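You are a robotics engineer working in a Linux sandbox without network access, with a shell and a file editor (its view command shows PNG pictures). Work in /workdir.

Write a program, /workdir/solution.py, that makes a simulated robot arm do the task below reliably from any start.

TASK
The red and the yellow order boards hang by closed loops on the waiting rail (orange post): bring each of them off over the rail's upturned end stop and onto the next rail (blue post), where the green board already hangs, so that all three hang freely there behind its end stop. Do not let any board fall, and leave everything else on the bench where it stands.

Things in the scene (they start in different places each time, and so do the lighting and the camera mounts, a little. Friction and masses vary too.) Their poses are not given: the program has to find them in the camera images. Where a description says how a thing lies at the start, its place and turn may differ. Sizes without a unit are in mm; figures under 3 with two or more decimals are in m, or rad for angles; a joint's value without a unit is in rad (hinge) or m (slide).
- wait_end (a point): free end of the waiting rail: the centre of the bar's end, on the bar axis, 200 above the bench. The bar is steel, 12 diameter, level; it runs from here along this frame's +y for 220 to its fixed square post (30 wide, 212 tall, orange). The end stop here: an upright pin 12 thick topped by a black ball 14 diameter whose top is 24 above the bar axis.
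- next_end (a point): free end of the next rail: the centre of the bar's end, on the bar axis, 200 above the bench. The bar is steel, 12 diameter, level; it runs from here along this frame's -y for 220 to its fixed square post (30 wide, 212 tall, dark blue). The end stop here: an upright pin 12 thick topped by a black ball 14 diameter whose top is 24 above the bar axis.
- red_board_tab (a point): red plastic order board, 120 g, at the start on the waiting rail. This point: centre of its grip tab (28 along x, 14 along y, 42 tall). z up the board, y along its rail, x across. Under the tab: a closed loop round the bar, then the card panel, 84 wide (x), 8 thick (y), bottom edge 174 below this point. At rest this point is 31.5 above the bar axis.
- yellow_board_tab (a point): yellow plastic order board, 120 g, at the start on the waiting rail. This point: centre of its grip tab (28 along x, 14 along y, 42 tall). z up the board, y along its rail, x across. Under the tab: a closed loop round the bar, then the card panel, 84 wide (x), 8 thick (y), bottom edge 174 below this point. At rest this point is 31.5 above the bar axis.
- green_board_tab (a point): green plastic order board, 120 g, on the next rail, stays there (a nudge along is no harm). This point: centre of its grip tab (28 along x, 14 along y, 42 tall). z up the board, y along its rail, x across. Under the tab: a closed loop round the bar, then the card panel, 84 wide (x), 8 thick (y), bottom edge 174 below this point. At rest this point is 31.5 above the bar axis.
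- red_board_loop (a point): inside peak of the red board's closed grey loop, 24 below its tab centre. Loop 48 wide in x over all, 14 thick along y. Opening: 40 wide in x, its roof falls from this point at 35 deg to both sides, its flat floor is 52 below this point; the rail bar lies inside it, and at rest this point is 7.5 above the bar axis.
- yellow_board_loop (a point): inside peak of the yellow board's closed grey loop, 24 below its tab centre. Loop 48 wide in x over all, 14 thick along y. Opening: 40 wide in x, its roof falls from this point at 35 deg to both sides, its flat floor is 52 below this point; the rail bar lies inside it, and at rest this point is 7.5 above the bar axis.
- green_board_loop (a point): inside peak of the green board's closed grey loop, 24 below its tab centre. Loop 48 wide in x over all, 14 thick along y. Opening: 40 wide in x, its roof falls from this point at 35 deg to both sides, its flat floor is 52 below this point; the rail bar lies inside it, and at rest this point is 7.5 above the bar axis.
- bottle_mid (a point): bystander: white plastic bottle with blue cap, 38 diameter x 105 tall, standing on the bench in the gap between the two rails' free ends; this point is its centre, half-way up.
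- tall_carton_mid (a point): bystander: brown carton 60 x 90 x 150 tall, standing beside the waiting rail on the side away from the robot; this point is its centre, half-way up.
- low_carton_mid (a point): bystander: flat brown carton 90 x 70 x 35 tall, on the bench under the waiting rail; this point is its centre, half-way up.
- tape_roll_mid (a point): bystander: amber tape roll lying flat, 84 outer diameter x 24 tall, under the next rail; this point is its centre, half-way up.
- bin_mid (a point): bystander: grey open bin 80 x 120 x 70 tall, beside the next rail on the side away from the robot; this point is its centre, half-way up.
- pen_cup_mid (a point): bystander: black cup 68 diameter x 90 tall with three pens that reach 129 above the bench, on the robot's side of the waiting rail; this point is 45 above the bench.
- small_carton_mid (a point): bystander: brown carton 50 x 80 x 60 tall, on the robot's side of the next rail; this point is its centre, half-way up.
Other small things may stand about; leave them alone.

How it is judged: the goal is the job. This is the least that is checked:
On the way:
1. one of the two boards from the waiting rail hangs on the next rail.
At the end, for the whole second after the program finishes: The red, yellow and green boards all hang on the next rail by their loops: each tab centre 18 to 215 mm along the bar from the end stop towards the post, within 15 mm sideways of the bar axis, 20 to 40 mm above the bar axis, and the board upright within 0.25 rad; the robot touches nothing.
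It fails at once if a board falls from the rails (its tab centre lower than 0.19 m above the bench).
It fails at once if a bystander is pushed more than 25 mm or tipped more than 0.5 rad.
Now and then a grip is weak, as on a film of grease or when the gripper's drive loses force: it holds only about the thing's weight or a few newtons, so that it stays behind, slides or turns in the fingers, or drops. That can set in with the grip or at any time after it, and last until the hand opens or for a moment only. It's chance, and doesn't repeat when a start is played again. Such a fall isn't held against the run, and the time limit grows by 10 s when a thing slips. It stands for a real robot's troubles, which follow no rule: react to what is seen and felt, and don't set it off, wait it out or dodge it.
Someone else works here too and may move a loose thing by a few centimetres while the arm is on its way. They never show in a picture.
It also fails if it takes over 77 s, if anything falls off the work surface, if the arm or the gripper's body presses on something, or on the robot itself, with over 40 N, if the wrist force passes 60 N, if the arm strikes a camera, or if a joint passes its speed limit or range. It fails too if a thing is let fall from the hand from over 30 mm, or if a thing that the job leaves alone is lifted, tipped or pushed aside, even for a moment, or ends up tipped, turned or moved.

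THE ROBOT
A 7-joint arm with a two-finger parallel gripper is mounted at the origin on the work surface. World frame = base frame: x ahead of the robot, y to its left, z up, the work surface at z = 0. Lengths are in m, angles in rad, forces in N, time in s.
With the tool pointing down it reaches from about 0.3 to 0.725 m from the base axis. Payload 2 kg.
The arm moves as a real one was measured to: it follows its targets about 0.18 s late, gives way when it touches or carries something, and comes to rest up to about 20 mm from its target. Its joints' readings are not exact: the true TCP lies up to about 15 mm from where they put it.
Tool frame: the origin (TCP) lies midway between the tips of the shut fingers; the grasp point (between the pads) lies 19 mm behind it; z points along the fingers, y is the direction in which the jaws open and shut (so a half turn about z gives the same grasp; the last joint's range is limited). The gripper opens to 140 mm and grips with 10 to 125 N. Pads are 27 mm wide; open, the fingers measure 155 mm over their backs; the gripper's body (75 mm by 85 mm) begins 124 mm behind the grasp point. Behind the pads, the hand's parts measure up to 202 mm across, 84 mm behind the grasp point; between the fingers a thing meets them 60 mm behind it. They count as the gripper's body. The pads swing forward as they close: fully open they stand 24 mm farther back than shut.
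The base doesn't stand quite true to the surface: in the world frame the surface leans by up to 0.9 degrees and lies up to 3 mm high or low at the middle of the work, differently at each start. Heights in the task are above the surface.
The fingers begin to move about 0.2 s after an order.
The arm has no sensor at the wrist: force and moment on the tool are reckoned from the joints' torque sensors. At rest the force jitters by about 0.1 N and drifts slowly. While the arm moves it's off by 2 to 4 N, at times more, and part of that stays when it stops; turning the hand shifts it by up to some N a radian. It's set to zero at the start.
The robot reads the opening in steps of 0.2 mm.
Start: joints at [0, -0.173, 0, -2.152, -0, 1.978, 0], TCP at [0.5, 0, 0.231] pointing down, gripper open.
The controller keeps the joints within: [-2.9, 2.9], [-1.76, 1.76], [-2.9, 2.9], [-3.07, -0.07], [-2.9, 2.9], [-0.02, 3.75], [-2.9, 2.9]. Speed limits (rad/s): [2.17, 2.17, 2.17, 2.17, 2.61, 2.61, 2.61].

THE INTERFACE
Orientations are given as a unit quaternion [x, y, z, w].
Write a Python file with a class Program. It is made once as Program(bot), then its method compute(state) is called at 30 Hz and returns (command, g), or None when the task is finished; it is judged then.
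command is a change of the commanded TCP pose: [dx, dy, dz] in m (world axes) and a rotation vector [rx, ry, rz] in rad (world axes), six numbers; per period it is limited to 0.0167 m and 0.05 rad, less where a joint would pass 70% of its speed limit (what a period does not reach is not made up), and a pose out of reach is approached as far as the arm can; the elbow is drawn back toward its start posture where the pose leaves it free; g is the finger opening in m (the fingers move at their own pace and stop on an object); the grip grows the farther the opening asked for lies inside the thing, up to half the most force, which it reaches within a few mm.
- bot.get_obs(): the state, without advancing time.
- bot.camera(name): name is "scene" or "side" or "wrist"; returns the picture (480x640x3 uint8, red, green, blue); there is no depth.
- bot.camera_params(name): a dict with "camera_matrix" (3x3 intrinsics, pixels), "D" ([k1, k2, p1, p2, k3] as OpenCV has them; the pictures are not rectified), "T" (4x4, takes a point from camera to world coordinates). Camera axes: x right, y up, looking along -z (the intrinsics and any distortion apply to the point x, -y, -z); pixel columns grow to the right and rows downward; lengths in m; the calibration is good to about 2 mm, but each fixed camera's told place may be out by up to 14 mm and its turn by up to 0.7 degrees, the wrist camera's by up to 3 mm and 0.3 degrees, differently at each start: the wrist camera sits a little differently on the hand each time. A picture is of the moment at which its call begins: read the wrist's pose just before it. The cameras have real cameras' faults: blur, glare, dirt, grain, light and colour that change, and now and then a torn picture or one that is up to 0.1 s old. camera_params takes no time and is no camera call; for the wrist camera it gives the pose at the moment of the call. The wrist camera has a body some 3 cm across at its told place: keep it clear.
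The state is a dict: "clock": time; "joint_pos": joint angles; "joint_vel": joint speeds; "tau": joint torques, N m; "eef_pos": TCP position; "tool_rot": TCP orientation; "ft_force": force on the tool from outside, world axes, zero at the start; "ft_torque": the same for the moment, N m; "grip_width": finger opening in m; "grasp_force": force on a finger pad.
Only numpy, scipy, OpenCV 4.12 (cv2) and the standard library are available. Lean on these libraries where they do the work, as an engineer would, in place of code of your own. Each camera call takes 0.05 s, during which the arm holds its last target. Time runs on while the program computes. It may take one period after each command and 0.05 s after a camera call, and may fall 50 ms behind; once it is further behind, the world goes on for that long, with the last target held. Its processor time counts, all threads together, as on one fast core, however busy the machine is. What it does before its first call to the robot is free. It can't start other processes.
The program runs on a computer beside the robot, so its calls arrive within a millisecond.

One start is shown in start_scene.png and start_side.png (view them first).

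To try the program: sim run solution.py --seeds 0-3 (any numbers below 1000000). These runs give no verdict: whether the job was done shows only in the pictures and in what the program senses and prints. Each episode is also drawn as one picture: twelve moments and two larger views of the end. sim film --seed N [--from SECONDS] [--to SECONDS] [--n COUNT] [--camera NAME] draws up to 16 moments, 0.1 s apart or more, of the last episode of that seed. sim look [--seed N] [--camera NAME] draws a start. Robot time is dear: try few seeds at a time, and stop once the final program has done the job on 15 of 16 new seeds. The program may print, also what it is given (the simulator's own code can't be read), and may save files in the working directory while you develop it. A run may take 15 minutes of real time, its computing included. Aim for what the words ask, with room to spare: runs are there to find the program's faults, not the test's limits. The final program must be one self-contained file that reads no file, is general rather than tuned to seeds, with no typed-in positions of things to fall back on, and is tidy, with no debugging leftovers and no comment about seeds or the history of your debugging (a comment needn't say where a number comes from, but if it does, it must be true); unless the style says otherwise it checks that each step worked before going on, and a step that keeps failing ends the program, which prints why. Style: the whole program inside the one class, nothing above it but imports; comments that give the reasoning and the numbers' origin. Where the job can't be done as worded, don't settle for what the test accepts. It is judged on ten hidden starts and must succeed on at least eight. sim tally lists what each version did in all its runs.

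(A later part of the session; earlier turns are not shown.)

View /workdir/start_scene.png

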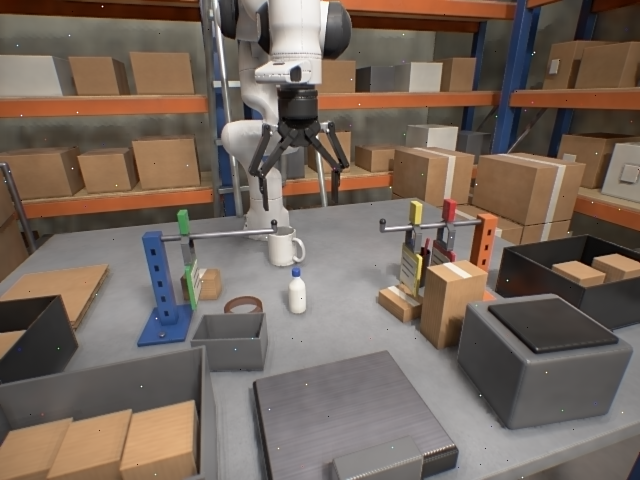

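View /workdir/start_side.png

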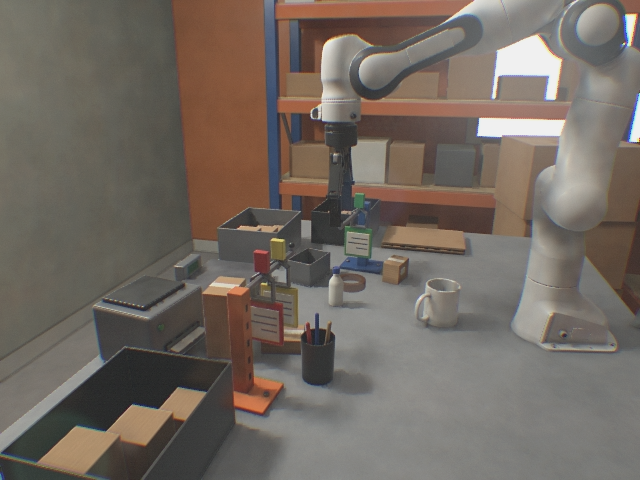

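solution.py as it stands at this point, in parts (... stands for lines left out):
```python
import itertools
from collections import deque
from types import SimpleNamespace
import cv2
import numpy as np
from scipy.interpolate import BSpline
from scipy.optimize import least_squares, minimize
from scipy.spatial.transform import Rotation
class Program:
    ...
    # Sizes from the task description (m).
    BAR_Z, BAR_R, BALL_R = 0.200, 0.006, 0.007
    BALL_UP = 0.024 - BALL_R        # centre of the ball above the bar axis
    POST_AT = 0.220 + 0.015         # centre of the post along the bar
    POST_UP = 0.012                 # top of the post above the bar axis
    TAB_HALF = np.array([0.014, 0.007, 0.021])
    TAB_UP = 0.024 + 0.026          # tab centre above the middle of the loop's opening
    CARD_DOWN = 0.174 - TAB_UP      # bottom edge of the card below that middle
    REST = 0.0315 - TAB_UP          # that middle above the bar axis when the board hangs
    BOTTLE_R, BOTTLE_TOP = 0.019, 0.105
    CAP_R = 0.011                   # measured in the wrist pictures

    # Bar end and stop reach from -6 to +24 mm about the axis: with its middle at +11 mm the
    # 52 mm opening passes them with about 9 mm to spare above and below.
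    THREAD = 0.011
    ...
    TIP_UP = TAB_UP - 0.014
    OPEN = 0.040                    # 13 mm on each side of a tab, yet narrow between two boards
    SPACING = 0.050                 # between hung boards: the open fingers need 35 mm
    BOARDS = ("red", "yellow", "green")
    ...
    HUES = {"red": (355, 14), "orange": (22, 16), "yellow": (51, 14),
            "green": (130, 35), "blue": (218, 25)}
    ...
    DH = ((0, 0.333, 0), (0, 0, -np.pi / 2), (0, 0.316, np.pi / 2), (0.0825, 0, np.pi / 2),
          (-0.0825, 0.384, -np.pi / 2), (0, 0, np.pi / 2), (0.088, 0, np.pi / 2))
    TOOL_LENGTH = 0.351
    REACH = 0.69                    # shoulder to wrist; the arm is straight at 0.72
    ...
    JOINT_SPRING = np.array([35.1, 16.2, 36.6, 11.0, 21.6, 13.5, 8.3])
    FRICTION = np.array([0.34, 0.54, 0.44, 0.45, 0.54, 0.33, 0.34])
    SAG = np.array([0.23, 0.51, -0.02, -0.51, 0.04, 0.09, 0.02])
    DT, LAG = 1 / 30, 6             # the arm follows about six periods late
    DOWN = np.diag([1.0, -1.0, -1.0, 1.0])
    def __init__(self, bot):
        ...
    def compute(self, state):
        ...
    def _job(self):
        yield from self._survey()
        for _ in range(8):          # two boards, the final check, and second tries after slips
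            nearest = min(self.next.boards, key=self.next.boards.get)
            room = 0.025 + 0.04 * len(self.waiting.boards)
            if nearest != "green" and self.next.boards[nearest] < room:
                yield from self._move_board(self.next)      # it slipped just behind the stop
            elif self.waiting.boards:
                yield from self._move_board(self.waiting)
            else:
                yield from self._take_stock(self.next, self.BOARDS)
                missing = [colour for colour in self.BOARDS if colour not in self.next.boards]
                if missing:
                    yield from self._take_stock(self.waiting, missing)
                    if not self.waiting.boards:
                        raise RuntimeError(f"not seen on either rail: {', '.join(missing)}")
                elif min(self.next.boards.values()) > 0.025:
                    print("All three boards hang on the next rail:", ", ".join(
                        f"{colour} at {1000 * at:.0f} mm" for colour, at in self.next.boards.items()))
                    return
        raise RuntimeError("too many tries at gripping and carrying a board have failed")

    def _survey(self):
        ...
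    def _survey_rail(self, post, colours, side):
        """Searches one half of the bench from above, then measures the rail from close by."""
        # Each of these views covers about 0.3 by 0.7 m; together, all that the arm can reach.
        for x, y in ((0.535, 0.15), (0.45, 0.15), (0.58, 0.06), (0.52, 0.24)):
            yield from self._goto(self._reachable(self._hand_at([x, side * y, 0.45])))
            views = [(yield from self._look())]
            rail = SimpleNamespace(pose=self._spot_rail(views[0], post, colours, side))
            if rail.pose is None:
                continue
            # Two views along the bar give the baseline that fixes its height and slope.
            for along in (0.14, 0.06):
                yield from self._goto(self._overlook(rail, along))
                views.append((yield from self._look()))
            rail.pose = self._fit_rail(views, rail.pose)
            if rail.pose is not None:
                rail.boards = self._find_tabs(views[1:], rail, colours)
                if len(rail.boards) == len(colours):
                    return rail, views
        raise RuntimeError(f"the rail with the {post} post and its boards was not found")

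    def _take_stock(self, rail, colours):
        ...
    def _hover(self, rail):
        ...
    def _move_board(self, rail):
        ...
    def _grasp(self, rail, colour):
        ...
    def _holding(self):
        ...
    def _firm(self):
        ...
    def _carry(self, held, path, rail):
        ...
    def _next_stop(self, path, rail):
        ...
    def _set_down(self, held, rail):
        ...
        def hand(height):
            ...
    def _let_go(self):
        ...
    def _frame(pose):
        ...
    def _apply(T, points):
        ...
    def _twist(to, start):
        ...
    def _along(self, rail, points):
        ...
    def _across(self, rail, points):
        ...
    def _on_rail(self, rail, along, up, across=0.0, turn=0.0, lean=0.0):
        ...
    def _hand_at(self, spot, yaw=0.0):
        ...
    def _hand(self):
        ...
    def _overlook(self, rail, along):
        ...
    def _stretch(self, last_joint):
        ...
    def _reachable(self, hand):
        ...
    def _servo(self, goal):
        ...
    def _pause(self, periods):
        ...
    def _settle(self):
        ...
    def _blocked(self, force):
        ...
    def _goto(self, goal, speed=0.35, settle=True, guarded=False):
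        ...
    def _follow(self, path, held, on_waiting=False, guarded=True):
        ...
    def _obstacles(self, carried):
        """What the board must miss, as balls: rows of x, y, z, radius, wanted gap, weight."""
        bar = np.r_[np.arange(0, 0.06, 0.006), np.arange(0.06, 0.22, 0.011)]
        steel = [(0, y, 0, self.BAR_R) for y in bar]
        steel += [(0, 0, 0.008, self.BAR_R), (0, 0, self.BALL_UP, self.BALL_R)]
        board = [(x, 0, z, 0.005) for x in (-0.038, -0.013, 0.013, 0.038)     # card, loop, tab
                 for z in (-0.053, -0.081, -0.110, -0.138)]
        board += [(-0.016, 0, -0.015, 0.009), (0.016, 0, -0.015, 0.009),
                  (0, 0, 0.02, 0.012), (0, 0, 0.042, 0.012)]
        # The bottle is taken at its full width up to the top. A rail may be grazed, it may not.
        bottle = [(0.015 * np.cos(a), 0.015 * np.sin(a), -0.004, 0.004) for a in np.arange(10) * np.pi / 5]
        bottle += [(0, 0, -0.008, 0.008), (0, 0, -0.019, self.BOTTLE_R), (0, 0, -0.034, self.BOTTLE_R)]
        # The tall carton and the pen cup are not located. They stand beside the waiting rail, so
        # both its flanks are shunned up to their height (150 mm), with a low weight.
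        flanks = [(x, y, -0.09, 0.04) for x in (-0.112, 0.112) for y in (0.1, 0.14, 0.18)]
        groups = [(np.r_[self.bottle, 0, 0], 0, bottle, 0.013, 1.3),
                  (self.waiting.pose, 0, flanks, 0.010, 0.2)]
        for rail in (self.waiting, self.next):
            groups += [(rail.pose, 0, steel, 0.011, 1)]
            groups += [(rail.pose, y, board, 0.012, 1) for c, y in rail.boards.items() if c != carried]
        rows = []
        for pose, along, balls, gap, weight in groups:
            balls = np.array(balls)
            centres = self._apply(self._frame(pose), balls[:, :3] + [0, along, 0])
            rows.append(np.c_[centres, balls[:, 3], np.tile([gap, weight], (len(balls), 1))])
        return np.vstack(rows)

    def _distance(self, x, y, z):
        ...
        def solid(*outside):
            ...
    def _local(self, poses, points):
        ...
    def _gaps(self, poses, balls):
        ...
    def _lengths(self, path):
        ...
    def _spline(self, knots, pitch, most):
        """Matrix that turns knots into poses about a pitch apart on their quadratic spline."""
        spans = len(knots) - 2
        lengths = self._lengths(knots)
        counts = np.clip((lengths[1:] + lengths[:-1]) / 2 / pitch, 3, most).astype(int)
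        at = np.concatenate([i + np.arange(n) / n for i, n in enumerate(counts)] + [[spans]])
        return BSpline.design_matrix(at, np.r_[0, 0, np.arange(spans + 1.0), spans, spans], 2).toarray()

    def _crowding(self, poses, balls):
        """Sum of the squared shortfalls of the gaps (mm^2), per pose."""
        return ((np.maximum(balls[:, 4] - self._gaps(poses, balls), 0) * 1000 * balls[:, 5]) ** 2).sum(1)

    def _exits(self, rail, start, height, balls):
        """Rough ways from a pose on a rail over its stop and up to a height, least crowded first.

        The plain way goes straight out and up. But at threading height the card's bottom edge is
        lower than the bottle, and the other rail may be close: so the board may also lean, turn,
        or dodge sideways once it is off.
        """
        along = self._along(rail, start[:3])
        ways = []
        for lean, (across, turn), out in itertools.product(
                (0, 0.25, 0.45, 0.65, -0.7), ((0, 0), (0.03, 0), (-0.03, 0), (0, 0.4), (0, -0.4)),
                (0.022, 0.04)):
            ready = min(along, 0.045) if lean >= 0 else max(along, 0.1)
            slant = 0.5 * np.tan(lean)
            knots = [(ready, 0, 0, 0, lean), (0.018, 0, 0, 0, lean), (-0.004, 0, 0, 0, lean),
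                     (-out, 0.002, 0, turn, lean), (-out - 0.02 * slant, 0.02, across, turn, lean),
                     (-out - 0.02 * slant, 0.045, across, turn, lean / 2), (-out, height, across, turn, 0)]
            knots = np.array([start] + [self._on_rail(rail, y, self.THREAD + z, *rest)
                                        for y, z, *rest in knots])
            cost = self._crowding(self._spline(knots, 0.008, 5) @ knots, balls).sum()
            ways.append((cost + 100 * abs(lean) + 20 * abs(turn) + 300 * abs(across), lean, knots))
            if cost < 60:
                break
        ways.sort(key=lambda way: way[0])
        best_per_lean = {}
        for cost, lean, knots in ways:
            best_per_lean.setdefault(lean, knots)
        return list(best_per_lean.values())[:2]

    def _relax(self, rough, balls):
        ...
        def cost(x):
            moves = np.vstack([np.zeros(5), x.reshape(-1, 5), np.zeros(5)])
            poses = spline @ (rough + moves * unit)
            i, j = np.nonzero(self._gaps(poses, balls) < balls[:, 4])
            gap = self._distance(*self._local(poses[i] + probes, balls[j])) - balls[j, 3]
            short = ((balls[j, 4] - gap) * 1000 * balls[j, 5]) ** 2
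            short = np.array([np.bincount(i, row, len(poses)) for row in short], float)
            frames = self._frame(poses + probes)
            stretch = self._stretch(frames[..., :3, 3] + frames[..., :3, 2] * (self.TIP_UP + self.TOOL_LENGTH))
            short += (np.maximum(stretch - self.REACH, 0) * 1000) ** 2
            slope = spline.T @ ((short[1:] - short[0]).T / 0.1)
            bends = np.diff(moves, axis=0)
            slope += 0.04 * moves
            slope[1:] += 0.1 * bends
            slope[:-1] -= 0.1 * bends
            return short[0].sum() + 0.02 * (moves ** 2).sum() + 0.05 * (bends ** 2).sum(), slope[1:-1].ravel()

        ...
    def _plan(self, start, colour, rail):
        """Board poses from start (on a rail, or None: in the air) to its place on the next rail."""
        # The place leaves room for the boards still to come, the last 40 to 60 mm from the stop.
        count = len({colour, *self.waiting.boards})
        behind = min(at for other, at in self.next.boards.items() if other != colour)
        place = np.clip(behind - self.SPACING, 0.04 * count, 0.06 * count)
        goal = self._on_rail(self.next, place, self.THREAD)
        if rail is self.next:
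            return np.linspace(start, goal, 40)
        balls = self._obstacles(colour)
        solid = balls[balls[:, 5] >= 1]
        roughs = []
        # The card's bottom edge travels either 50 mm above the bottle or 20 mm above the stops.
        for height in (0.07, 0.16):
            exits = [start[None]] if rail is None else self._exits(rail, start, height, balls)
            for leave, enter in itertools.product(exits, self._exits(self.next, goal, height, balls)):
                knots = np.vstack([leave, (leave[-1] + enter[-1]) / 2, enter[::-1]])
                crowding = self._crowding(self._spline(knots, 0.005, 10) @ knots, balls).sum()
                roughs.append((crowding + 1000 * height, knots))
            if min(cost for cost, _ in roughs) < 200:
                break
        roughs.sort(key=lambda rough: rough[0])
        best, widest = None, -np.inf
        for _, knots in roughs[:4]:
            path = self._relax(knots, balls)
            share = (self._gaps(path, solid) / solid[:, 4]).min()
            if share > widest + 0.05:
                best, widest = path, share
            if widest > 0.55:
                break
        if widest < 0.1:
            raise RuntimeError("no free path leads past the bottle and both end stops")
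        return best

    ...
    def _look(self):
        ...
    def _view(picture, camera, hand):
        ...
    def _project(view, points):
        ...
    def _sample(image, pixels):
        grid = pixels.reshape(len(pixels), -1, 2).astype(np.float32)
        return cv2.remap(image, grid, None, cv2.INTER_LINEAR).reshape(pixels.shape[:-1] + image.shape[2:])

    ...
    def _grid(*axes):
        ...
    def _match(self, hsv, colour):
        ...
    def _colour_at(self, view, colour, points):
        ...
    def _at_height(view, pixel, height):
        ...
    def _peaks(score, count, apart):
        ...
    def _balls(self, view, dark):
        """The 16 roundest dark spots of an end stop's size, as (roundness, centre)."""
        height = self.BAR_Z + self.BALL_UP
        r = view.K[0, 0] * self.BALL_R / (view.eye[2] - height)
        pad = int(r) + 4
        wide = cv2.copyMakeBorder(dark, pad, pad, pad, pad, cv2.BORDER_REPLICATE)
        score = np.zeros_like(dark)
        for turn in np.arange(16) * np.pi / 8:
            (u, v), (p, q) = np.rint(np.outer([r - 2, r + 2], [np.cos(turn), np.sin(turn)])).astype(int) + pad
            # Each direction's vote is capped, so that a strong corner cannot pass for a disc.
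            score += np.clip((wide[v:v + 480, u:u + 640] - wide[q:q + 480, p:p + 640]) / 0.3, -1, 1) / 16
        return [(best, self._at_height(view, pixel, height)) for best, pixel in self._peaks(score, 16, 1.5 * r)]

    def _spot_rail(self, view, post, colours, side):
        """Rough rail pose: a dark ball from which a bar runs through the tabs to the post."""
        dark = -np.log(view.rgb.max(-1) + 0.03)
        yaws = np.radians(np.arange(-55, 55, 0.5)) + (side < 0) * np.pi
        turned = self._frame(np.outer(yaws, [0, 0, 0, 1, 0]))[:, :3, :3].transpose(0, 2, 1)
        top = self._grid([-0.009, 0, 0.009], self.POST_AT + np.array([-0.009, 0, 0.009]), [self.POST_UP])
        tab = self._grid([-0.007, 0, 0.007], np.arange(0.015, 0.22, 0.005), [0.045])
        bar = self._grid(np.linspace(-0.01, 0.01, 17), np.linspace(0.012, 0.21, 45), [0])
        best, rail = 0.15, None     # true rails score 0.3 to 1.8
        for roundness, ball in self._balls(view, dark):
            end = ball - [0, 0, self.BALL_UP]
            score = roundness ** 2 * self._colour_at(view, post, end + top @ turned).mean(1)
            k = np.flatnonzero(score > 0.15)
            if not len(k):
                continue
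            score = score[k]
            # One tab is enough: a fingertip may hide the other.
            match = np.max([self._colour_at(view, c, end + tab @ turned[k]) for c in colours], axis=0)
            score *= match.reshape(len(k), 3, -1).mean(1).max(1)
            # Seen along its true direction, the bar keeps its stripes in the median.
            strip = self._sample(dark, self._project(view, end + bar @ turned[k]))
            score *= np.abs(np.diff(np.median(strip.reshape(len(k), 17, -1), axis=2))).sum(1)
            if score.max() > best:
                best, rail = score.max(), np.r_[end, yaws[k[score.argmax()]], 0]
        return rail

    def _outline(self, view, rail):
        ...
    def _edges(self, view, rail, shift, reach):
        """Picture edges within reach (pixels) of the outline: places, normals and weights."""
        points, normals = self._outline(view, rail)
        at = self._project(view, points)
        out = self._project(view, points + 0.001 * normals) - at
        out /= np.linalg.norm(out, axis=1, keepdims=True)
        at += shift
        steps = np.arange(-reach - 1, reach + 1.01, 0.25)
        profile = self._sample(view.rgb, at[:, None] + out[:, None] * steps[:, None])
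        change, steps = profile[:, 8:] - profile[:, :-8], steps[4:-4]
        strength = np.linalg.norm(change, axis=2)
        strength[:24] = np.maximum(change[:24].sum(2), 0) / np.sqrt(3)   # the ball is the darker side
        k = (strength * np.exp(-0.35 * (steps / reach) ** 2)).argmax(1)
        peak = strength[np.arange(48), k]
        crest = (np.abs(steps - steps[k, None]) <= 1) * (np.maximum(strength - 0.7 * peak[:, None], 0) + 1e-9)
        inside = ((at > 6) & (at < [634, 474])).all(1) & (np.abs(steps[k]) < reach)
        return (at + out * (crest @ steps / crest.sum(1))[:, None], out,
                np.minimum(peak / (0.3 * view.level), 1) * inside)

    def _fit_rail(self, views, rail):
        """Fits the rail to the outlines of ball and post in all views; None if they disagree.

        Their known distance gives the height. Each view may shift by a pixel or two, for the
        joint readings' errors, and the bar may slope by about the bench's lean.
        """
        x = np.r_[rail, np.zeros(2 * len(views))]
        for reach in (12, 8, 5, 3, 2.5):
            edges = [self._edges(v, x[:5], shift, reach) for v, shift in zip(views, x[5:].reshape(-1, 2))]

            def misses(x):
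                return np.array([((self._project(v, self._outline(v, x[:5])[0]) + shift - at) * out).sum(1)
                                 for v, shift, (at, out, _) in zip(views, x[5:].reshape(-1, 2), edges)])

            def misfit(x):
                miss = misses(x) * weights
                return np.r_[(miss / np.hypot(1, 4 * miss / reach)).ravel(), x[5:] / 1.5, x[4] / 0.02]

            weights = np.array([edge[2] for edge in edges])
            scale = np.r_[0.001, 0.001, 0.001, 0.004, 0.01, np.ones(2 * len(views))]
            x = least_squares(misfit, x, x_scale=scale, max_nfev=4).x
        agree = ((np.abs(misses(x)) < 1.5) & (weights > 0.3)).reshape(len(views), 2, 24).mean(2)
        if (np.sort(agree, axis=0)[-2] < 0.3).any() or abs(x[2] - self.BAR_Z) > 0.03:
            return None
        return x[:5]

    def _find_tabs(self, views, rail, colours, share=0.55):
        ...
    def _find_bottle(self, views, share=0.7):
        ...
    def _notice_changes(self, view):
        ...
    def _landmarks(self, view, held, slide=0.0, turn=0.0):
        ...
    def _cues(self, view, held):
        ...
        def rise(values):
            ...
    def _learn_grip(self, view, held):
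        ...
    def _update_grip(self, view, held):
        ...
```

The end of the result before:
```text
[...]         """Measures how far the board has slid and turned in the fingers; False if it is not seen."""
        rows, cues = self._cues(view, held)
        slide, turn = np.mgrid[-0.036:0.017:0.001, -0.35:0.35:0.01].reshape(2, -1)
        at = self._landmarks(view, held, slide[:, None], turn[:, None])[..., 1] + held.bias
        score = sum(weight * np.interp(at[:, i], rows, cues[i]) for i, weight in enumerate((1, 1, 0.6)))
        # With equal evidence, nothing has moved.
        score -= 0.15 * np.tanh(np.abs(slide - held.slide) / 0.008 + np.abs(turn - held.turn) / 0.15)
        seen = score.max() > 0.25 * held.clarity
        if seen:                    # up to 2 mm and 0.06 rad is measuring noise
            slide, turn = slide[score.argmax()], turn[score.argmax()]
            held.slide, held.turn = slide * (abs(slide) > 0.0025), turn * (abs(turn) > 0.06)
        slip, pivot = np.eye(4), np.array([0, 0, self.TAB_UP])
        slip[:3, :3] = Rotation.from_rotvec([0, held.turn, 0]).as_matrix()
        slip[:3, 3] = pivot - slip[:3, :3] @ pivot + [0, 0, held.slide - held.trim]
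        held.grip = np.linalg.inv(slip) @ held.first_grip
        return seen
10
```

```bash
cd /workdir && python3 - <<'E'
s=open('solution.py').read()
def rep(a,b):
    global s
    assert a in s,a
    s=s.replace(a,b)
rep('''            nearest = min(self.next.boards, key=self.next.boards.get)
''','''            nearest = min(self.next.boards, key=self.next.boards.get, default="green")
''')
rep('''        behind = min(at for other, at in self.next.boards.items() if other != colour)
''','''        behind = min([0.220] + [at for other, at in self.next.boards.items() if other != colour])
''')
rep('''        bottle = [(0.015 * np.cos(a), 0.015 * np.sin(a), -0.004, 0.004) for a in np.arange(10) * np.pi / 5]
''','''        bottle = [(0.015 * np.cos(a), 0.015 * np.sin(a), -0.004, 0.004)
                  for a in np.arange(10) * np.pi / 5]
''')
rep('''        return BSpline.design_matrix(at, np.r_[0, 0, np.arange(spans + 1.0), spans, spans], 2).toarray()
''','''        breaks = np.r_[0, 0, np.arange(spans + 1.0), spans, spans]
        return BSpline.design_matrix(at, breaks, 2).toarray()
''')
rep('''        return ((np.maximum(balls[:, 4] - self._gaps(poses, balls), 0) * 1000 * balls[:, 5]) ** 2).sum(1)
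''','''        short = np.maximum(balls[:, 4] - self._gaps(poses, balls), 0)
        return ((1000 * short * balls[:, 5]) ** 2).sum()
''')
rep('shortfalls of the gaps (mm^2), per pose.','shortfalls of the gaps along a path (mm^2).')
s=s.replace('@ knots, balls).sum()','@ knots, balls)')
rep('''            knots = [(ready, 0, 0, 0, lean), (0.018, 0, 0, 0, lean), (-0.004, 0, 0, 0, lean),
                     (-out, 0.002, 0, turn, lean), (-out - 0.02 * slant, 0.02, across, turn, lean),
                     (-out - 0.02 * slant, 0.045, across, turn, lean / 2), (-out, height, across, turn, 0)]
''','''            # Rows of (along, rise, across, turn, lean). The loop is off 14 mm past the end.
            knots = [(ready, 0, 0, 0, lean), (0.018, 0, 0, 0, lean), (-0.004, 0, 0, 0, lean),
                     (-out, 0.002, 0, turn, lean), (far, 0.02, across, turn, lean),
                     (far, 0.045, across, turn, lean / 2), (-out, height, across, turn, 0)]
''')
rep('''            slant = 0.5 * np.tan(lean)
''','''            far = -out - 0.01 * np.tan(lean)
''')
rep('''            if cost < 60:
''','''            if cost < 60:           # no more than the loop's own narrowness at the stop
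''')
rep('''            stretch = self._stretch(frames[..., :3, 3] + frames[..., :3, 2] * (self.TIP_UP + self.TOOL_LENGTH))
            short += (np.maximum(stretch - self.REACH, 0) * 1000) ** 2
''','''            last_joint = frames[..., :3, 3] + frames[..., :3, 2] * (self.TIP_UP + self.TOOL_LENGTH)
            short += (np.maximum(self._stretch(last_joint) - self.REACH, 0) * 1000) ** 2
''')
rep('''            bends = np.diff(moves, axis=0)
''','''            # Light penalties on moving and kinking the knots keep the way close to the rough one.
            bends = np.diff(moves, axis=0)
''')
rep('''            return short[0].sum() + 0.02 * (moves ** 2).sum() + 0.05 * (bends ** 2).sum(), slope[1:-1].ravel()
''','''            total = short[0].sum() + 0.02 * (moves ** 2).sum() + 0.05 * (bends ** 2).sum()
            return total, slope[1:-1].ravel()
''')
rep('''        return cv2.remap(image, grid, None, cv2.INTER_LINEAR).reshape(pixels.shape[:-1] + image.shape[2:])
''','''        values = cv2.remap(image, grid, None, cv2.INTER_LINEAR)
        return values.reshape(pixels.shape[:-1] + image.shape[2:])
''')
rep('''            (u, v), (p, q) = np.rint(np.outer([r - 2, r + 2], [np.cos(turn), np.sin(turn)])).astype(int) + pad
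''','''            rim = np.outer([r - 2, r + 2], [np.cos(turn), np.sin(turn)])
            inner, outer = (wide[v:v + 480, u:u + 640] for u, v in np.rint(rim).astype(int) + pad)
''')
rep('np.clip((wide[v:v + 480, u:u + 640] - wide[q:q + 480, p:p + 640]) / 0.3, -1, 1) / 16','np.clip((inner - outer) / 0.3, -1, 1) / 16')
rep('''height)) for best, pixel in self._peaks(score, 16''','''height))
                for best, pixel in self._peaks(score, 16''')
rep('''        top = self._grid([-0.009, 0, 0.009], self.POST_AT + np.array([-0.009, 0, 0.009]), [self.POST_UP])
''','''        spread = np.array([-0.009, 0, 0.009])
        top = self._grid(spread, self.POST_AT + spread, [self.POST_UP])
''')
rep('''        crest = (np.abs(steps - steps[k, None]) <= 1) * (np.maximum(strength - 0.7 * peak[:, None], 0) + 1e-9)
''','''        crest = np.maximum(strength - 0.7 * peak[:, None], 1e-9) * (np.abs(steps - steps[k, None]) <= 1)
''')
rep('''            edges = [self._edges(v, x[:5], shift, reach) for v, shift in zip(views, x[5:].reshape(-1, 2))]
''','''            shifts = x[5:].reshape(-1, 2)
            at, out, weights = map(np.array, zip(*(self._edges(view, x[:5], shift, reach)
                                                   for view, shift in zip(views, shifts))))
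''')
rep('''                return np.array([((self._project(v, self._outline(v, x[:5])[0]) + shift - at) * out).sum(1)
                                 for v, shift, (at, out, _) in zip(views, x[5:].reshape(-1, 2), edges)])
''','''                model = np.array([self._project(view, self._outline(view, x[:5])[0]) for view in views])
                return ((model + x[5:].reshape(-1, 1, 2) - at) * out).sum(2)
''')
rep('''            weights = np.array([edge[2] for edge in edges])
''','')
rep('''        agree = ((np.abs''','''        # Ball and post must each be borne out by two views.
        agree = ((np.abs''')
rep('''            if widest > 0.55:
''','''            if widest > 0.55:       # 6 mm from the rails and 7 mm from the bottle will do
''')
rep('''        # Each of these views covers about 0.3 by 0.7 m; together, all that the arm can reach.
''','''        # Each of these views covers about 0.3 by 0.7 m; the later ones look nearer and farther.
''')
rep("# Up to 2 mm","# Up to 2 mm") if "# Up to 2 mm" in s else None
open('solution.py','w').write(s)
E
sed -n 296,670p solution.py; OMP_NUM_THREADS=1 python3 dev/t4.py | tail -1
```

```text
            yield self._servo(hand(height))
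            # On the bar the arm stalls and the force rises by 4 N or more.
            if self.state["ft_force"][2] - force > 2.5 and self.error[2] < -0.002:
                break
        else:
            # A weak grip gives no force: the bar then pushes the tab up between the pads.
            self._update_grip((yield from self._look()), held)
            if not self._holding():
                return False
            if rail is self.next and held.slide - slide < 0.003:
                raise RuntimeError(f"the bar was not felt in the {held.colour} board's loop")
        yield from self._goto(self._hand(), settle=False)
        rail.boards[held.colour] = along
        return True

    def _let_go(self):
        """Opens the fingers and rises until they are 30 mm above the tabs."""
        self.opening = self.OPEN
        for _ in range(30):
            yield from self._pause(1)
            if self.state["grip_width"] > self.OPEN - 0.004:
                break
        up = self.goals[-1].copy()
        up[2, 3] = max(up[2, 3], self.waiting.pose[2] + 0.083, self.next.pose[2] + 0.083)
        yield from self._goto(up, speed=0.15, settle=False)

    # ------------------------------------------------------------------ geometry

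    @staticmethod
    def _frame(pose):
        """4x4 transform of a pose, or a stack of them."""
        pose = np.asarray(pose)
        T = np.zeros(pose.shape[:-1] + (4, 4))
        c, s = np.cos(pose[..., 3]), np.sin(pose[..., 3])
        cp, sp = np.cos(pose[..., 4]), np.sin(pose[..., 4])
        T[..., :3, :3] = np.stack([c, -s * cp, s * sp, s, c * cp, -c * sp, 0 * c, sp, cp],
                                  -1).reshape(c.shape + (3, 3))
        T[..., :3, 3], T[..., 3, 3] = pose[..., :3], 1
        return T

    @staticmethod
    def _apply(T, points):
        return np.asarray(points) @ T[:3, :3].T + T[:3, 3]

    @staticmethod
    def _twist(to, start):
        turn = Rotation.from_matrix(to[:3, :3] @ start[:3, :3].T)
        return np.r_[to[:3, 3] - start[:3, 3], turn.as_rotvec()]

    def _along(self, rail, points):
        return (points - rail.pose[:3]) @ self._frame(rail.pose)[:3, 1]

    def _across(self, rail, points):
        return (points - rail.pose[:3]) @ self._frame(rail.pose)[:3, 0]

    def _on_rail(self, rail, along, up, across=0.0, turn=0.0, lean=0.0):
        """Board pose relative to a rail; a positive lean trails the card towards the post.

        Boards are symmetric, so of the two possible yaws the one nearer zero is taken. With it
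        the camera is on the robot's side, and a positive across leads away from the robot.
        """
        side = np.sign(np.cos(rail.pose[3]))
        spot = self._apply(self._frame(rail.pose), [side * across, along, up])
        return np.r_[spot, np.arctan(np.tan(rail.pose[3])) + turn, side * lean]

    def _hand_at(self, spot, yaw=0.0):
        return self._frame(np.r_[spot, yaw, 0]) @ self.DOWN

    def _hand(self):
        T = np.eye(4)
        T[:3, :3] = Rotation.from_quat(self.state["tool_rot"]).as_matrix()
        T[:3, 3] = self.state["eef_pos"]
        return T

    def _overlook(self, rail, along):
        """Hand pose from which the whole rail shows in the picture just above the fingertips."""
        return self._reachable(self._frame(self._on_rail(rail, along, 0.135, 0.025)) @ self.DOWN)

    def _stretch(self, last_joint):
        """Distance from shoulder to wrist for a place of the last joint, hand about upright."""
        out = np.hypot(last_joint[..., 0], last_joint[..., 1]) - self.DH[6][0]
        return np.hypot(out, last_joint[..., 2] - self.DH[0][1])

    def _reachable(self, hand):
        while self._stretch(self._apply(hand, [0, 0, -self.TOOL_LENGTH])) > self.REACH:
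            hand[:2, 3] *= 0.99
        return hand

    # ------------------------------------------------------------------ motion

    def _servo(self, goal):
        """Command for one period that makes the arm pass through goal LAG periods later.

        Left alone, each joint sticks some 0.02 rad short of its target. The target is therefore
        led by the spring deflection that overcomes the friction, and a PI term takes the rest.
        The gains were tuned on the fitted model.
        """
        twist = self._twist(goal, self.goals[-1])
        self.goals.append(goal)
        self.error = self._twist(self.goals[0], self._hand())
        joints = self.state["joint_pos"]
        T, axes, origins = np.eye(4), [], []
        for (a, d, alpha), angle in zip(self.DH, joints):
            c, s, ca, sa = np.cos(angle), np.sin(angle), np.cos(alpha), np.sin(alpha)
            T = T @ [[c, -s, 0, a], [s * ca, c * ca, -sa, -d * sa],
                     [s * sa, c * sa, ca, d * ca], [0, 0, 0, 1]]
            axes.append(T[:3, 2])
            origins.append(T[:3, 3])
        axes, origins = np.array(axes), np.array(origins)
        J = np.hstack([np.cross(axes, self.state["eef_pos"] - origins), axes]).T
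        # The fit also has springs at the hand (180 along, 9 about each axis), and the elbow
        # drawn back through joints 3 and 5 by 2.2 % a period.
        lever = np.cross(axes, self._apply(T, [0, 0, 0.146]) - origins)
        spring = np.diag(self.JOINT_SPRING) + 180 * lever @ lever.T + 9 * axes @ axes.T
        inverse = np.linalg.pinv(J)
        drift = (np.eye(7) - inverse @ J) @ (-0.022 * joints * [0, 0, 1, 0, 1, 0, 0])
        way = np.tanh((inverse @ twist + drift) / self.DT / 0.015 + inverse @ self.error / 0.003)
        limit = np.repeat([0.012, 0.04], 3)      # keeps the push on an obstacle small
        self.integral = np.clip(self.integral + 1.5 * self.DT * self.error, -limit, limit)
        offset = (J @ np.linalg.solve(spring, self.FRICTION * way - self.SAG)
                  + 0.9 * self.error + self.integral)
        command = twist + offset - self.offset
        command /= max(1, np.linalg.norm(command[:3]) / 0.0165, np.linalg.norm(command[3:]) / 0.049)
        self.offset += command - twist
        return command

    def _pause(self, periods):
        for _ in range(periods):
            yield self._servo(self.goals[-1])

    def _settle(self):
        yield from self._pause(self.LAG + 1)
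        for _ in range(12):
            if np.linalg.norm(self.error[:3]) < 0.0015:
                break
            yield from self._pause(1)

    def _blocked(self, force):
        """True on a collision. Free motion alone shifts the force reading by up to 4 N."""
        self.push = self.state["ft_force"] - force
        return np.linalg.norm(self.push) > 9 or (np.linalg.norm(self.push) > 5
                                                 and np.linalg.norm(self.error[:3]) > 0.006)

    def _goto(self, goal, speed=0.35, settle=True, guarded=False):
        """Smooth straight move of the hand; returns False if it was stopped by a collision."""
        start, force = self.goals[-1], self.state["ft_force"]
        twist = self._twist(goal, start)
        length = max(np.linalg.norm(twist[:3]), 0.3 * np.linalg.norm(twist[3:]))
        # A cubic ramp peaks at 1.5 times its mean speed; its acceleration is kept to 3 speeds/s.
        periods = int(max(1.5 * length / speed, np.sqrt(2 * length / speed)) / self.DT)
        for u in np.arange(1, periods + 2) / (periods + 1):
            part = twist * u * u * (3 - 2 * u)
            hand = start.copy()
            hand[:3, :3] = Rotation.from_rotvec(part[3:]).as_matrix() @ start[:3, :3]
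            hand[:3, 3] += part[:3]
            yield self._servo(hand)
            if guarded and self._blocked(force):
                yield from self._goto(self._hand(), settle=False)
                return False
        if settle:
            yield from self._settle()
        return True

    def _follow(self, path, held, on_waiting=False, guarded=True):
        """Carries the board along a path, slower where it is tight.

        Returns the number of poses passed and what stopped it early: "caught", "weak" or None.
        """
        balls = self._obstacles(held.colour)
        room = self._gaps(path, balls[balls[:, 5] >= 1]).min(1)
        speed = np.clip(5 * room, 0.03, 0.25)
        speed[[0, -1]] = 0
        step = self._lengths(path) + 1e-9
        # 0.4 m/s^2, along the path and in its bends, adds only 4 % to the load on the grip.
        heading = np.diff(path[:, :3], axis=0) / step[:, None]
        bend = np.linalg.norm(np.diff(heading, axis=0), axis=1) / step[1:]
        speed[1:-1] = np.minimum(speed[1:-1], np.sqrt(0.4 / (bend + 1e-9)))
        for i in range(len(step)):
            speed[i + 1] = min(speed[i + 1], np.sqrt(speed[i] ** 2 + 0.8 * step[i]))
        for i in reversed(range(len(step))):
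            speed[i] = min(speed[i], np.sqrt(speed[i + 1] ** 2 + 0.8 * step[i]))
        times = np.r_[0, np.cumsum(2 * step / np.maximum(speed[1:] + speed[:-1], 0.01))]
        force = self.state["ft_force"]
        for t in np.arange(self.DT, times[-1] + (self.LAG + 2) * self.DT, self.DT):
            pose = np.array([np.interp(t, times, column) for column in path.T])
            yield self._servo(self._frame(pose) @ held.grip)
            force = force + 0.02 * (self.state["ft_force"] - force)   # the reading drifts in turns
            # Once the loop is over the stop, going on is as short as going back.
            on_waiting = on_waiting and self._along(self.waiting, pose[:3]) > 0
            weak = not (self._firm() if on_waiting else self._holding())
            if guarded and (self._blocked(force) or weak):
                done = max(1, np.searchsorted(times, t - (self.LAG + 3) * self.DT))
                return done, "weak" if weak else "caught"
        return len(path), None

    # ------------------------------------------------------------------ planning

    def _obstacles(self, carried):
        """What the board must miss, as balls: rows of x, y, z, radius, wanted gap, weight."""
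        bar = np.r_[np.arange(0, 0.06, 0.006), np.arange(0.06, 0.22, 0.011)]
        steel = [(0, y, 0, self.BAR_R) for y in bar]
        steel += [(0, 0, 0.008, self.BAR_R), (0, 0, self.BALL_UP, self.BALL_R)]
        board = [(x, 0, z, 0.005) for x in (-0.038, -0.013, 0.013, 0.038)     # card, loop, tab
                 for z in (-0.053, -0.081, -0.110, -0.138)]
        board += [(-0.016, 0, -0.015, 0.009), (0.016, 0, -0.015, 0.009),
                  (0, 0, 0.02, 0.012), (0, 0, 0.042, 0.012)]
        # The bottle is taken at its full width up to the top. A rail may be grazed, it may not.
        bottle = [(0.015 * np.cos(a), 0.015 * np.sin(a), -0.004, 0.004)
                  for a in np.arange(10) * np.pi / 5]
        bottle += [(0, 0, -0.008, 0.008), (0, 0, -0.019, self.BOTTLE_R), (0, 0, -0.034, self.BOTTLE_R)]
        # The tall carton and the pen cup are not located. They stand beside the waiting rail, so
        # both its flanks are shunned up to their height (150 mm), with a low weight.
        flanks = [(x, y, -0.09, 0.04) for x in (-0.112, 0.112) for y in (0.1, 0.14, 0.18)]
        groups = [(np.r_[self.bottle, 0, 0], 0, bottle, 0.013, 1.3),
                  (self.waiting.pose, 0, flanks, 0.010, 0.2)]
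        for rail in (self.waiting, self.next):
            groups += [(rail.pose, 0, steel, 0.011, 1)]
            groups += [(rail.pose, y, board, 0.012, 1) for c, y in rail.boards.items() if c != carried]
        rows = []
        for pose, along, balls, gap, weight in groups:
            balls = np.array(balls)
            centres = self._apply(self._frame(pose), balls[:, :3] + [0, along, 0])
            rows.append(np.c_[centres, balls[:, 3], np.tile([gap, weight], (len(balls), 1))])
        return np.vstack(rows)

    def _distance(self, x, y, z):
        """Signed distance from points in the board's frame to the board and the hand on it."""
        x, y = np.abs(x), np.abs(y)

        def solid(*outside):
            return (np.sqrt(sum(np.maximum(d, 0) ** 2 for d in outside))
                    + np.minimum(np.maximum.reduce(outside), 0))

        # The opening is 40 by 52 mm with a 35 degree roof, its wall 4 mm wide and 14 mm thick.
        opening = solid(x - 0.020, np.maximum(-0.026 - z, 0.819 * (z - 0.026) + 0.574 * x))
        loop = solid(np.abs(opening - 0.002) - 0.002, y - 0.007)
        card = solid(x - 0.042, y - 0.004, np.abs(z + 0.077) - 0.047)
        fingers = solid(x - 0.014, y - 0.018, self.TIP_UP - z)
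        knuckles = solid(x - 0.038, y - 0.065, self.TIP_UP + 0.07 - z)
        return np.minimum.reduce([loop, card, fingers, knuckles])

    def _local(self, poses, points):
        """Points in the frames of board poses; the leading axes broadcast."""
        x, y, z = np.moveaxis(points[..., :3] - poses[..., :3], -1, 0)
        c, s = np.cos(poses[..., 3]), np.sin(poses[..., 3])
        cp, sp = np.cos(poses[..., 4]), np.sin(poses[..., 4])
        x, y = c * x + s * y, c * y - s * x
        return x, cp * y + sp * z, cp * z - sp * y

    def _gaps(self, poses, balls):
        local = self._local(poses[:, None].astype(np.float32), balls.astype(np.float32))
        return self._distance(*local) - balls[:, 3]

    def _lengths(self, path):
        """Step lengths, a turn counting as the way it takes the card's corners and the wrist."""
        return np.linalg.norm(np.diff(path, axis=0) * [1, 1, 1, 0.08, 0.14], axis=1)

    def _spline(self, knots, pitch, most):
        """Matrix that turns knots into poses about a pitch apart on their quadratic spline."""
        spans = len(knots) - 2
        lengths = self._lengths(knots)
        counts = np.clip((lengths[1:] + lengths[:-1]) / 2 / pitch, 3, most).astype(int)
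        at = np.concatenate([i + np.arange(n) / n for i, n in enumerate(counts)] + [[spans]])
        breaks = np.r_[0, 0, np.arange(spans + 1.0), spans, spans]
        return BSpline.design_matrix(at, breaks, 2).toarray()

    def _crowding(self, poses, balls):
        """Sum of the squared shortfalls of the gaps along a path (mm^2)."""
        short = np.maximum(balls[:, 4] - self._gaps(poses, balls), 0)
        return ((1000 * short * balls[:, 5]) ** 2).sum()

    def _exits(self, rail, start, height, balls):
        """Rough ways from a pose on a rail over its stop and up to a height, least crowded first.

        The plain way goes straight out and up. But at threading height the card's bottom edge is
        lower than the bottle, and the other rail may be close: so the board may also lean, turn,
        or dodge sideways once it is off.
        """
        along = self._along(rail, start[:3])
        ways = []
        for lean, (across, turn), out in itertools.product(
                (0, 0.25, 0.45, 0.65, -0.7), ((0, 0), (0.03, 0), (-0.03, 0), (0, 0.4), (0, -0.4)),
                (0.022, 0.04)):
            ready = min(along, 0.045) if lean >= 0 else max(along, 0.1)
            far = -out - 0.01 * np.tan(lean)
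            # Rows of (along, rise, across, turn, lean). The loop is off 14 mm past the end.
            knots = [(ready, 0, 0, 0, lean), (0.018, 0, 0, 0, lean), (-0.004, 0, 0, 0, lean),
                     (-out, 0.002, 0, turn, lean), (far, 0.02, across, turn, lean),
                     (far, 0.045, across, turn, lean / 2), (-out, height, across, turn, 0)]
            knots = np.array([start] + [self._on_rail(rail, y, self.THREAD + z, *rest)
                                        for y, z, *rest in knots])
            cost = self._crowding(self._spline(knots, 0.008, 5) @ knots, balls)
            ways.append((cost + 100 * abs(lean) + 20 * abs(turn) + 300 * abs(across), lean, knots))
            if cost < 60:           # no more than the loop's own narrowness at the stop
                break
        ways.sort(key=lambda way: way[0])
        best_per_lean = {}
        for cost, lean, knots in ways:
            best_per_lean.setdefault(lean, knots)
        return list(best_per_lean.values())[:2]

    def _relax(self, rough, balls):
        """Bends a rough way out of the obstacles, keeping it smooth, upright and within reach."""
        spline = self._spline(rough, 0.005, 10)
        unit = np.array([1, 1, 1, 12, 8]) / 1000          # each moves the card about 1 mm
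        probes = np.vstack([np.zeros(5), np.diag(unit) * 0.1])[:, None]

        def cost(x):
            moves = np.vstack([np.zeros(5), x.reshape(-1, 5), np.zeros(5)])
            poses = spline @ (rough + moves * unit)
            i, j = np.nonzero(self._gaps(poses, balls) < balls[:, 4])
            gap = self._distance(*self._local(poses[i] + probes, balls[j])) - balls[j, 3]
            short = ((balls[j, 4] - gap) * 1000 * balls[j, 5]) ** 2
            short = np.array([np.bincount(i, row, len(poses)) for row in short], float)
            frames = self._frame(poses + probes)
            last_joint = frames[..., :3, 3] + frames[..., :3, 2] * (self.TIP_UP + self.TOOL_LENGTH)
            short += (np.maximum(self._stretch(last_joint) - self.REACH, 0) * 1000) ** 2
            slope = spline.T @ ((short[1:] - short[0]).T / 0.1)
            # Light penalties on moving and kinking the knots keep the way close to the rough one.
            bends = np.diff(moves, axis=0)
            slope += 0.04 * moves
            slope[1:] += 0.1 * bends
            slope[:-1] -= 0.1 * bends
            total = short[0].sum() + 0.02 * (moves ** 2).sum() + 0.05 * (bends ** 2).sum()
            return total, slope[1:-1].ravel()

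        x = minimize(cost, np.zeros(rough[1:-1].size), jac=True, method="L-BFGS-B",
                     options={"maxfun": 70, "ftol": 1e-4}).x
        knots = rough.copy()
        knots[1:-1] += x.reshape(-1, 5) * unit
        return self._spline(knots, 0.0015, 100) @ knots

    def _plan(self, start, colour, rail):
        """Board poses from start (on a rail, or None: in the air) to its place on the next rail."""
        # The place leaves room for the boards still to come, the last 40 to 60 mm from the stop.
        count = len({colour, *self.waiting.boards})
        behind = min([0.220] + [at for other, at in self.next.boards.items() if other != colour])
        place = np.clip(behind - self.SPACING, 0.04 * count, 0.06 * count)
        goal = self._on_rail(self.next, place, self.THREAD)
        if rail is self.next:
            return np.linspace(start, goal, 40)
        balls = self._obstacles(colour)
        solid = balls[balls[:, 5] >= 1]
        roughs = []
        # The card's bottom edge travels either 50 mm above the bottle or 20 mm above the stops.
        for height in (0.07, 0.16):
            exits = [start[None]] if rail is None else self._exits(rail, start, height, balls)
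            for leave, enter in itertools.product(exits, self._exits(self.next, goal, height, balls)):
                knots = np.vstack([leave, (leave[-1] + enter[-1]) / 2, enter[::-1]])
                crowding = self._crowding(self._spline(knots, 0.005, 10) @ knots, balls)
                roughs.append((crowding + 1000 * height, knots))
            if min(cost for cost, _ in roughs) < 200:
                break
        roughs.sort(key=lambda rough: rough[0])
        best, widest = None, -np.inf
        for _, knots in roughs[:4]:
            path = self._relax(knots, balls)
            share = (self._gaps(path, solid) / solid[:, 4]).min()
            if share > widest + 0.05:
                best, widest = path, share
            if widest > 0.55:       # 6 mm from the rails and 7 mm from the bottle will do
                break
        if widest < 0.1:
            raise RuntimeError("no free path leads past the bottle and both end stops")
        return best

    # ------------------------------------------------------------------ vision

    def _look(self):
        """A wrist view at rest: the median of three pictures, which drops a torn or old one."""
        for _ in range(2):
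            yield np.zeros(6)       # friction stops the arm once the target stands still
        self.state = self.bot.get_obs()
        hand, camera = self._hand(), self.bot.camera_params("wrist")
        a, b, c = (self.bot.camera("wrist") for _ in range(3))
good 0.74375 ok 0.975 fail 0.0
```

```bash
cd /workdir && python3 - <<'E'
s=open('solution.py').read()
def rep(a,b):
    global s
    assert a in s,a
    s=s.replace(a,b)
i=s.index('    def _blocked');j=s.index('    def _goto')
s=s[:i]+'''    def _blocked(self, force, slow=True):
        """True on a collision. Free motion alone shifts the force reading by some 4 N.

        Slow moves are tracked within 4 mm, so there a smaller force counts if the arm also stalls.
        """
        self.push = self.state["ft_force"] - force
        stalled = slow and np.linalg.norm(self.error[:3]) > 0.006
        return np.linalg.norm(self.push) > (5 if stalled else 9)

'''+s[j:]
rep('''            if guarded and (self._blocked(force) or weak):
''','''            slow = np.interp(t - self.LAG * self.DT, times, room) < 0.015
            if guarded and (self._blocked(force, slow) or weak):
''')
rep("# Once the loop is over the stop, going on is as short as going back.","# Past the stop there is no bar under a weakly held board: then it can only go on.")
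rep("keeping it smooth, upright and within reach","keeping it smooth and within reach")
rep('''    def _hand_at(self, spot, yaw=0.0):
        return self._frame(np.r_[spot, yaw, 0]) @ self.DOWN''','''    def _hand_at(self, spot):
        return self._frame(np.r_[spot, 0, 0]) @ self.DOWN''')
rep('''    CARD_DOWN = 0.174 - TAB_UP      # bottom edge of the card below that middle
''','')
rep('''        speed = np.clip(5 * room, 0.03, 0.25)
''','''        speed = np.clip(5 * room, 0.03, 0.25)       # no more than the gap within one lag (0.2 s)
''')
rep("no more than the gap within one lag (0.2 s)","about one gap per lag of the arm (0.2 s)")
rep('''        """Signed distance from points in the board's frame to the board and the hand on it."""
''','''        """Signed distance from points in the board's frame to the board and the hand on it.

        The board's sizes are the task's; the hand's two boxes are estimates from the pictures.
        """
''')
open('solution.py','w').write(s)
E
grep -n CARD_DOWN solution.py; sim run solution.py --seeds 100-103
```

```text
seed 100: ran (50.51 s, 0.44 s of it while the program computed)
  peaks (forces smoothed over 0.04 s; joint_speed as a share of its limit): {'wrist_N': 3.7, 'joint_speed': 0.46}
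  printed:
    All three boards hang on the next rail: red at 62 mm, yellow at 124 mm, green at 170 mm
seed 101: ran (53.78 s, 0.85 s of it while the program computed)
  peaks (forces smoothed over 0.04 s; joint_speed as a share of its limit): {'wrist_N': 4.81, 'joint_speed': 0.53}
  printed:
    All three boards hang on the next rail: red at 63 mm, yellow at 123 mm, green at 171 mm
seed 102: ran (15.32 s, 0.12 s of it while the program computed)
  peaks (forces smoothed over 0.04 s; joint_speed as a share of its limit): {'wrist_N': 2.43, 'joint_speed': 0.46}
  printed:
    Stopped at 13.8 s: the rail with the blue post and its boards was not found
seed 103: ran (52.61 s, 0.47 s of it while the program computed)
  peaks (forces smoothed over 0.04 s; joint_speed as a share of its limit): {'wrist_N': 6.12, 'joint_speed': 0.47}
  printed:
    All three boards hang on the next rail: red at 60 mm, yellow at 123 mm, green at 185 mm
seed 100 drawn, picture: /workdir/pics/film_25_100.png
seed 101 drawn, picture: /workdir/pics/film_25_101.png
seed 102 drawn, picture: /workdir/pics/film_25_102.png
seed 103 drawn, picture: /workdir/pics/film_25_103.png
4 run
```

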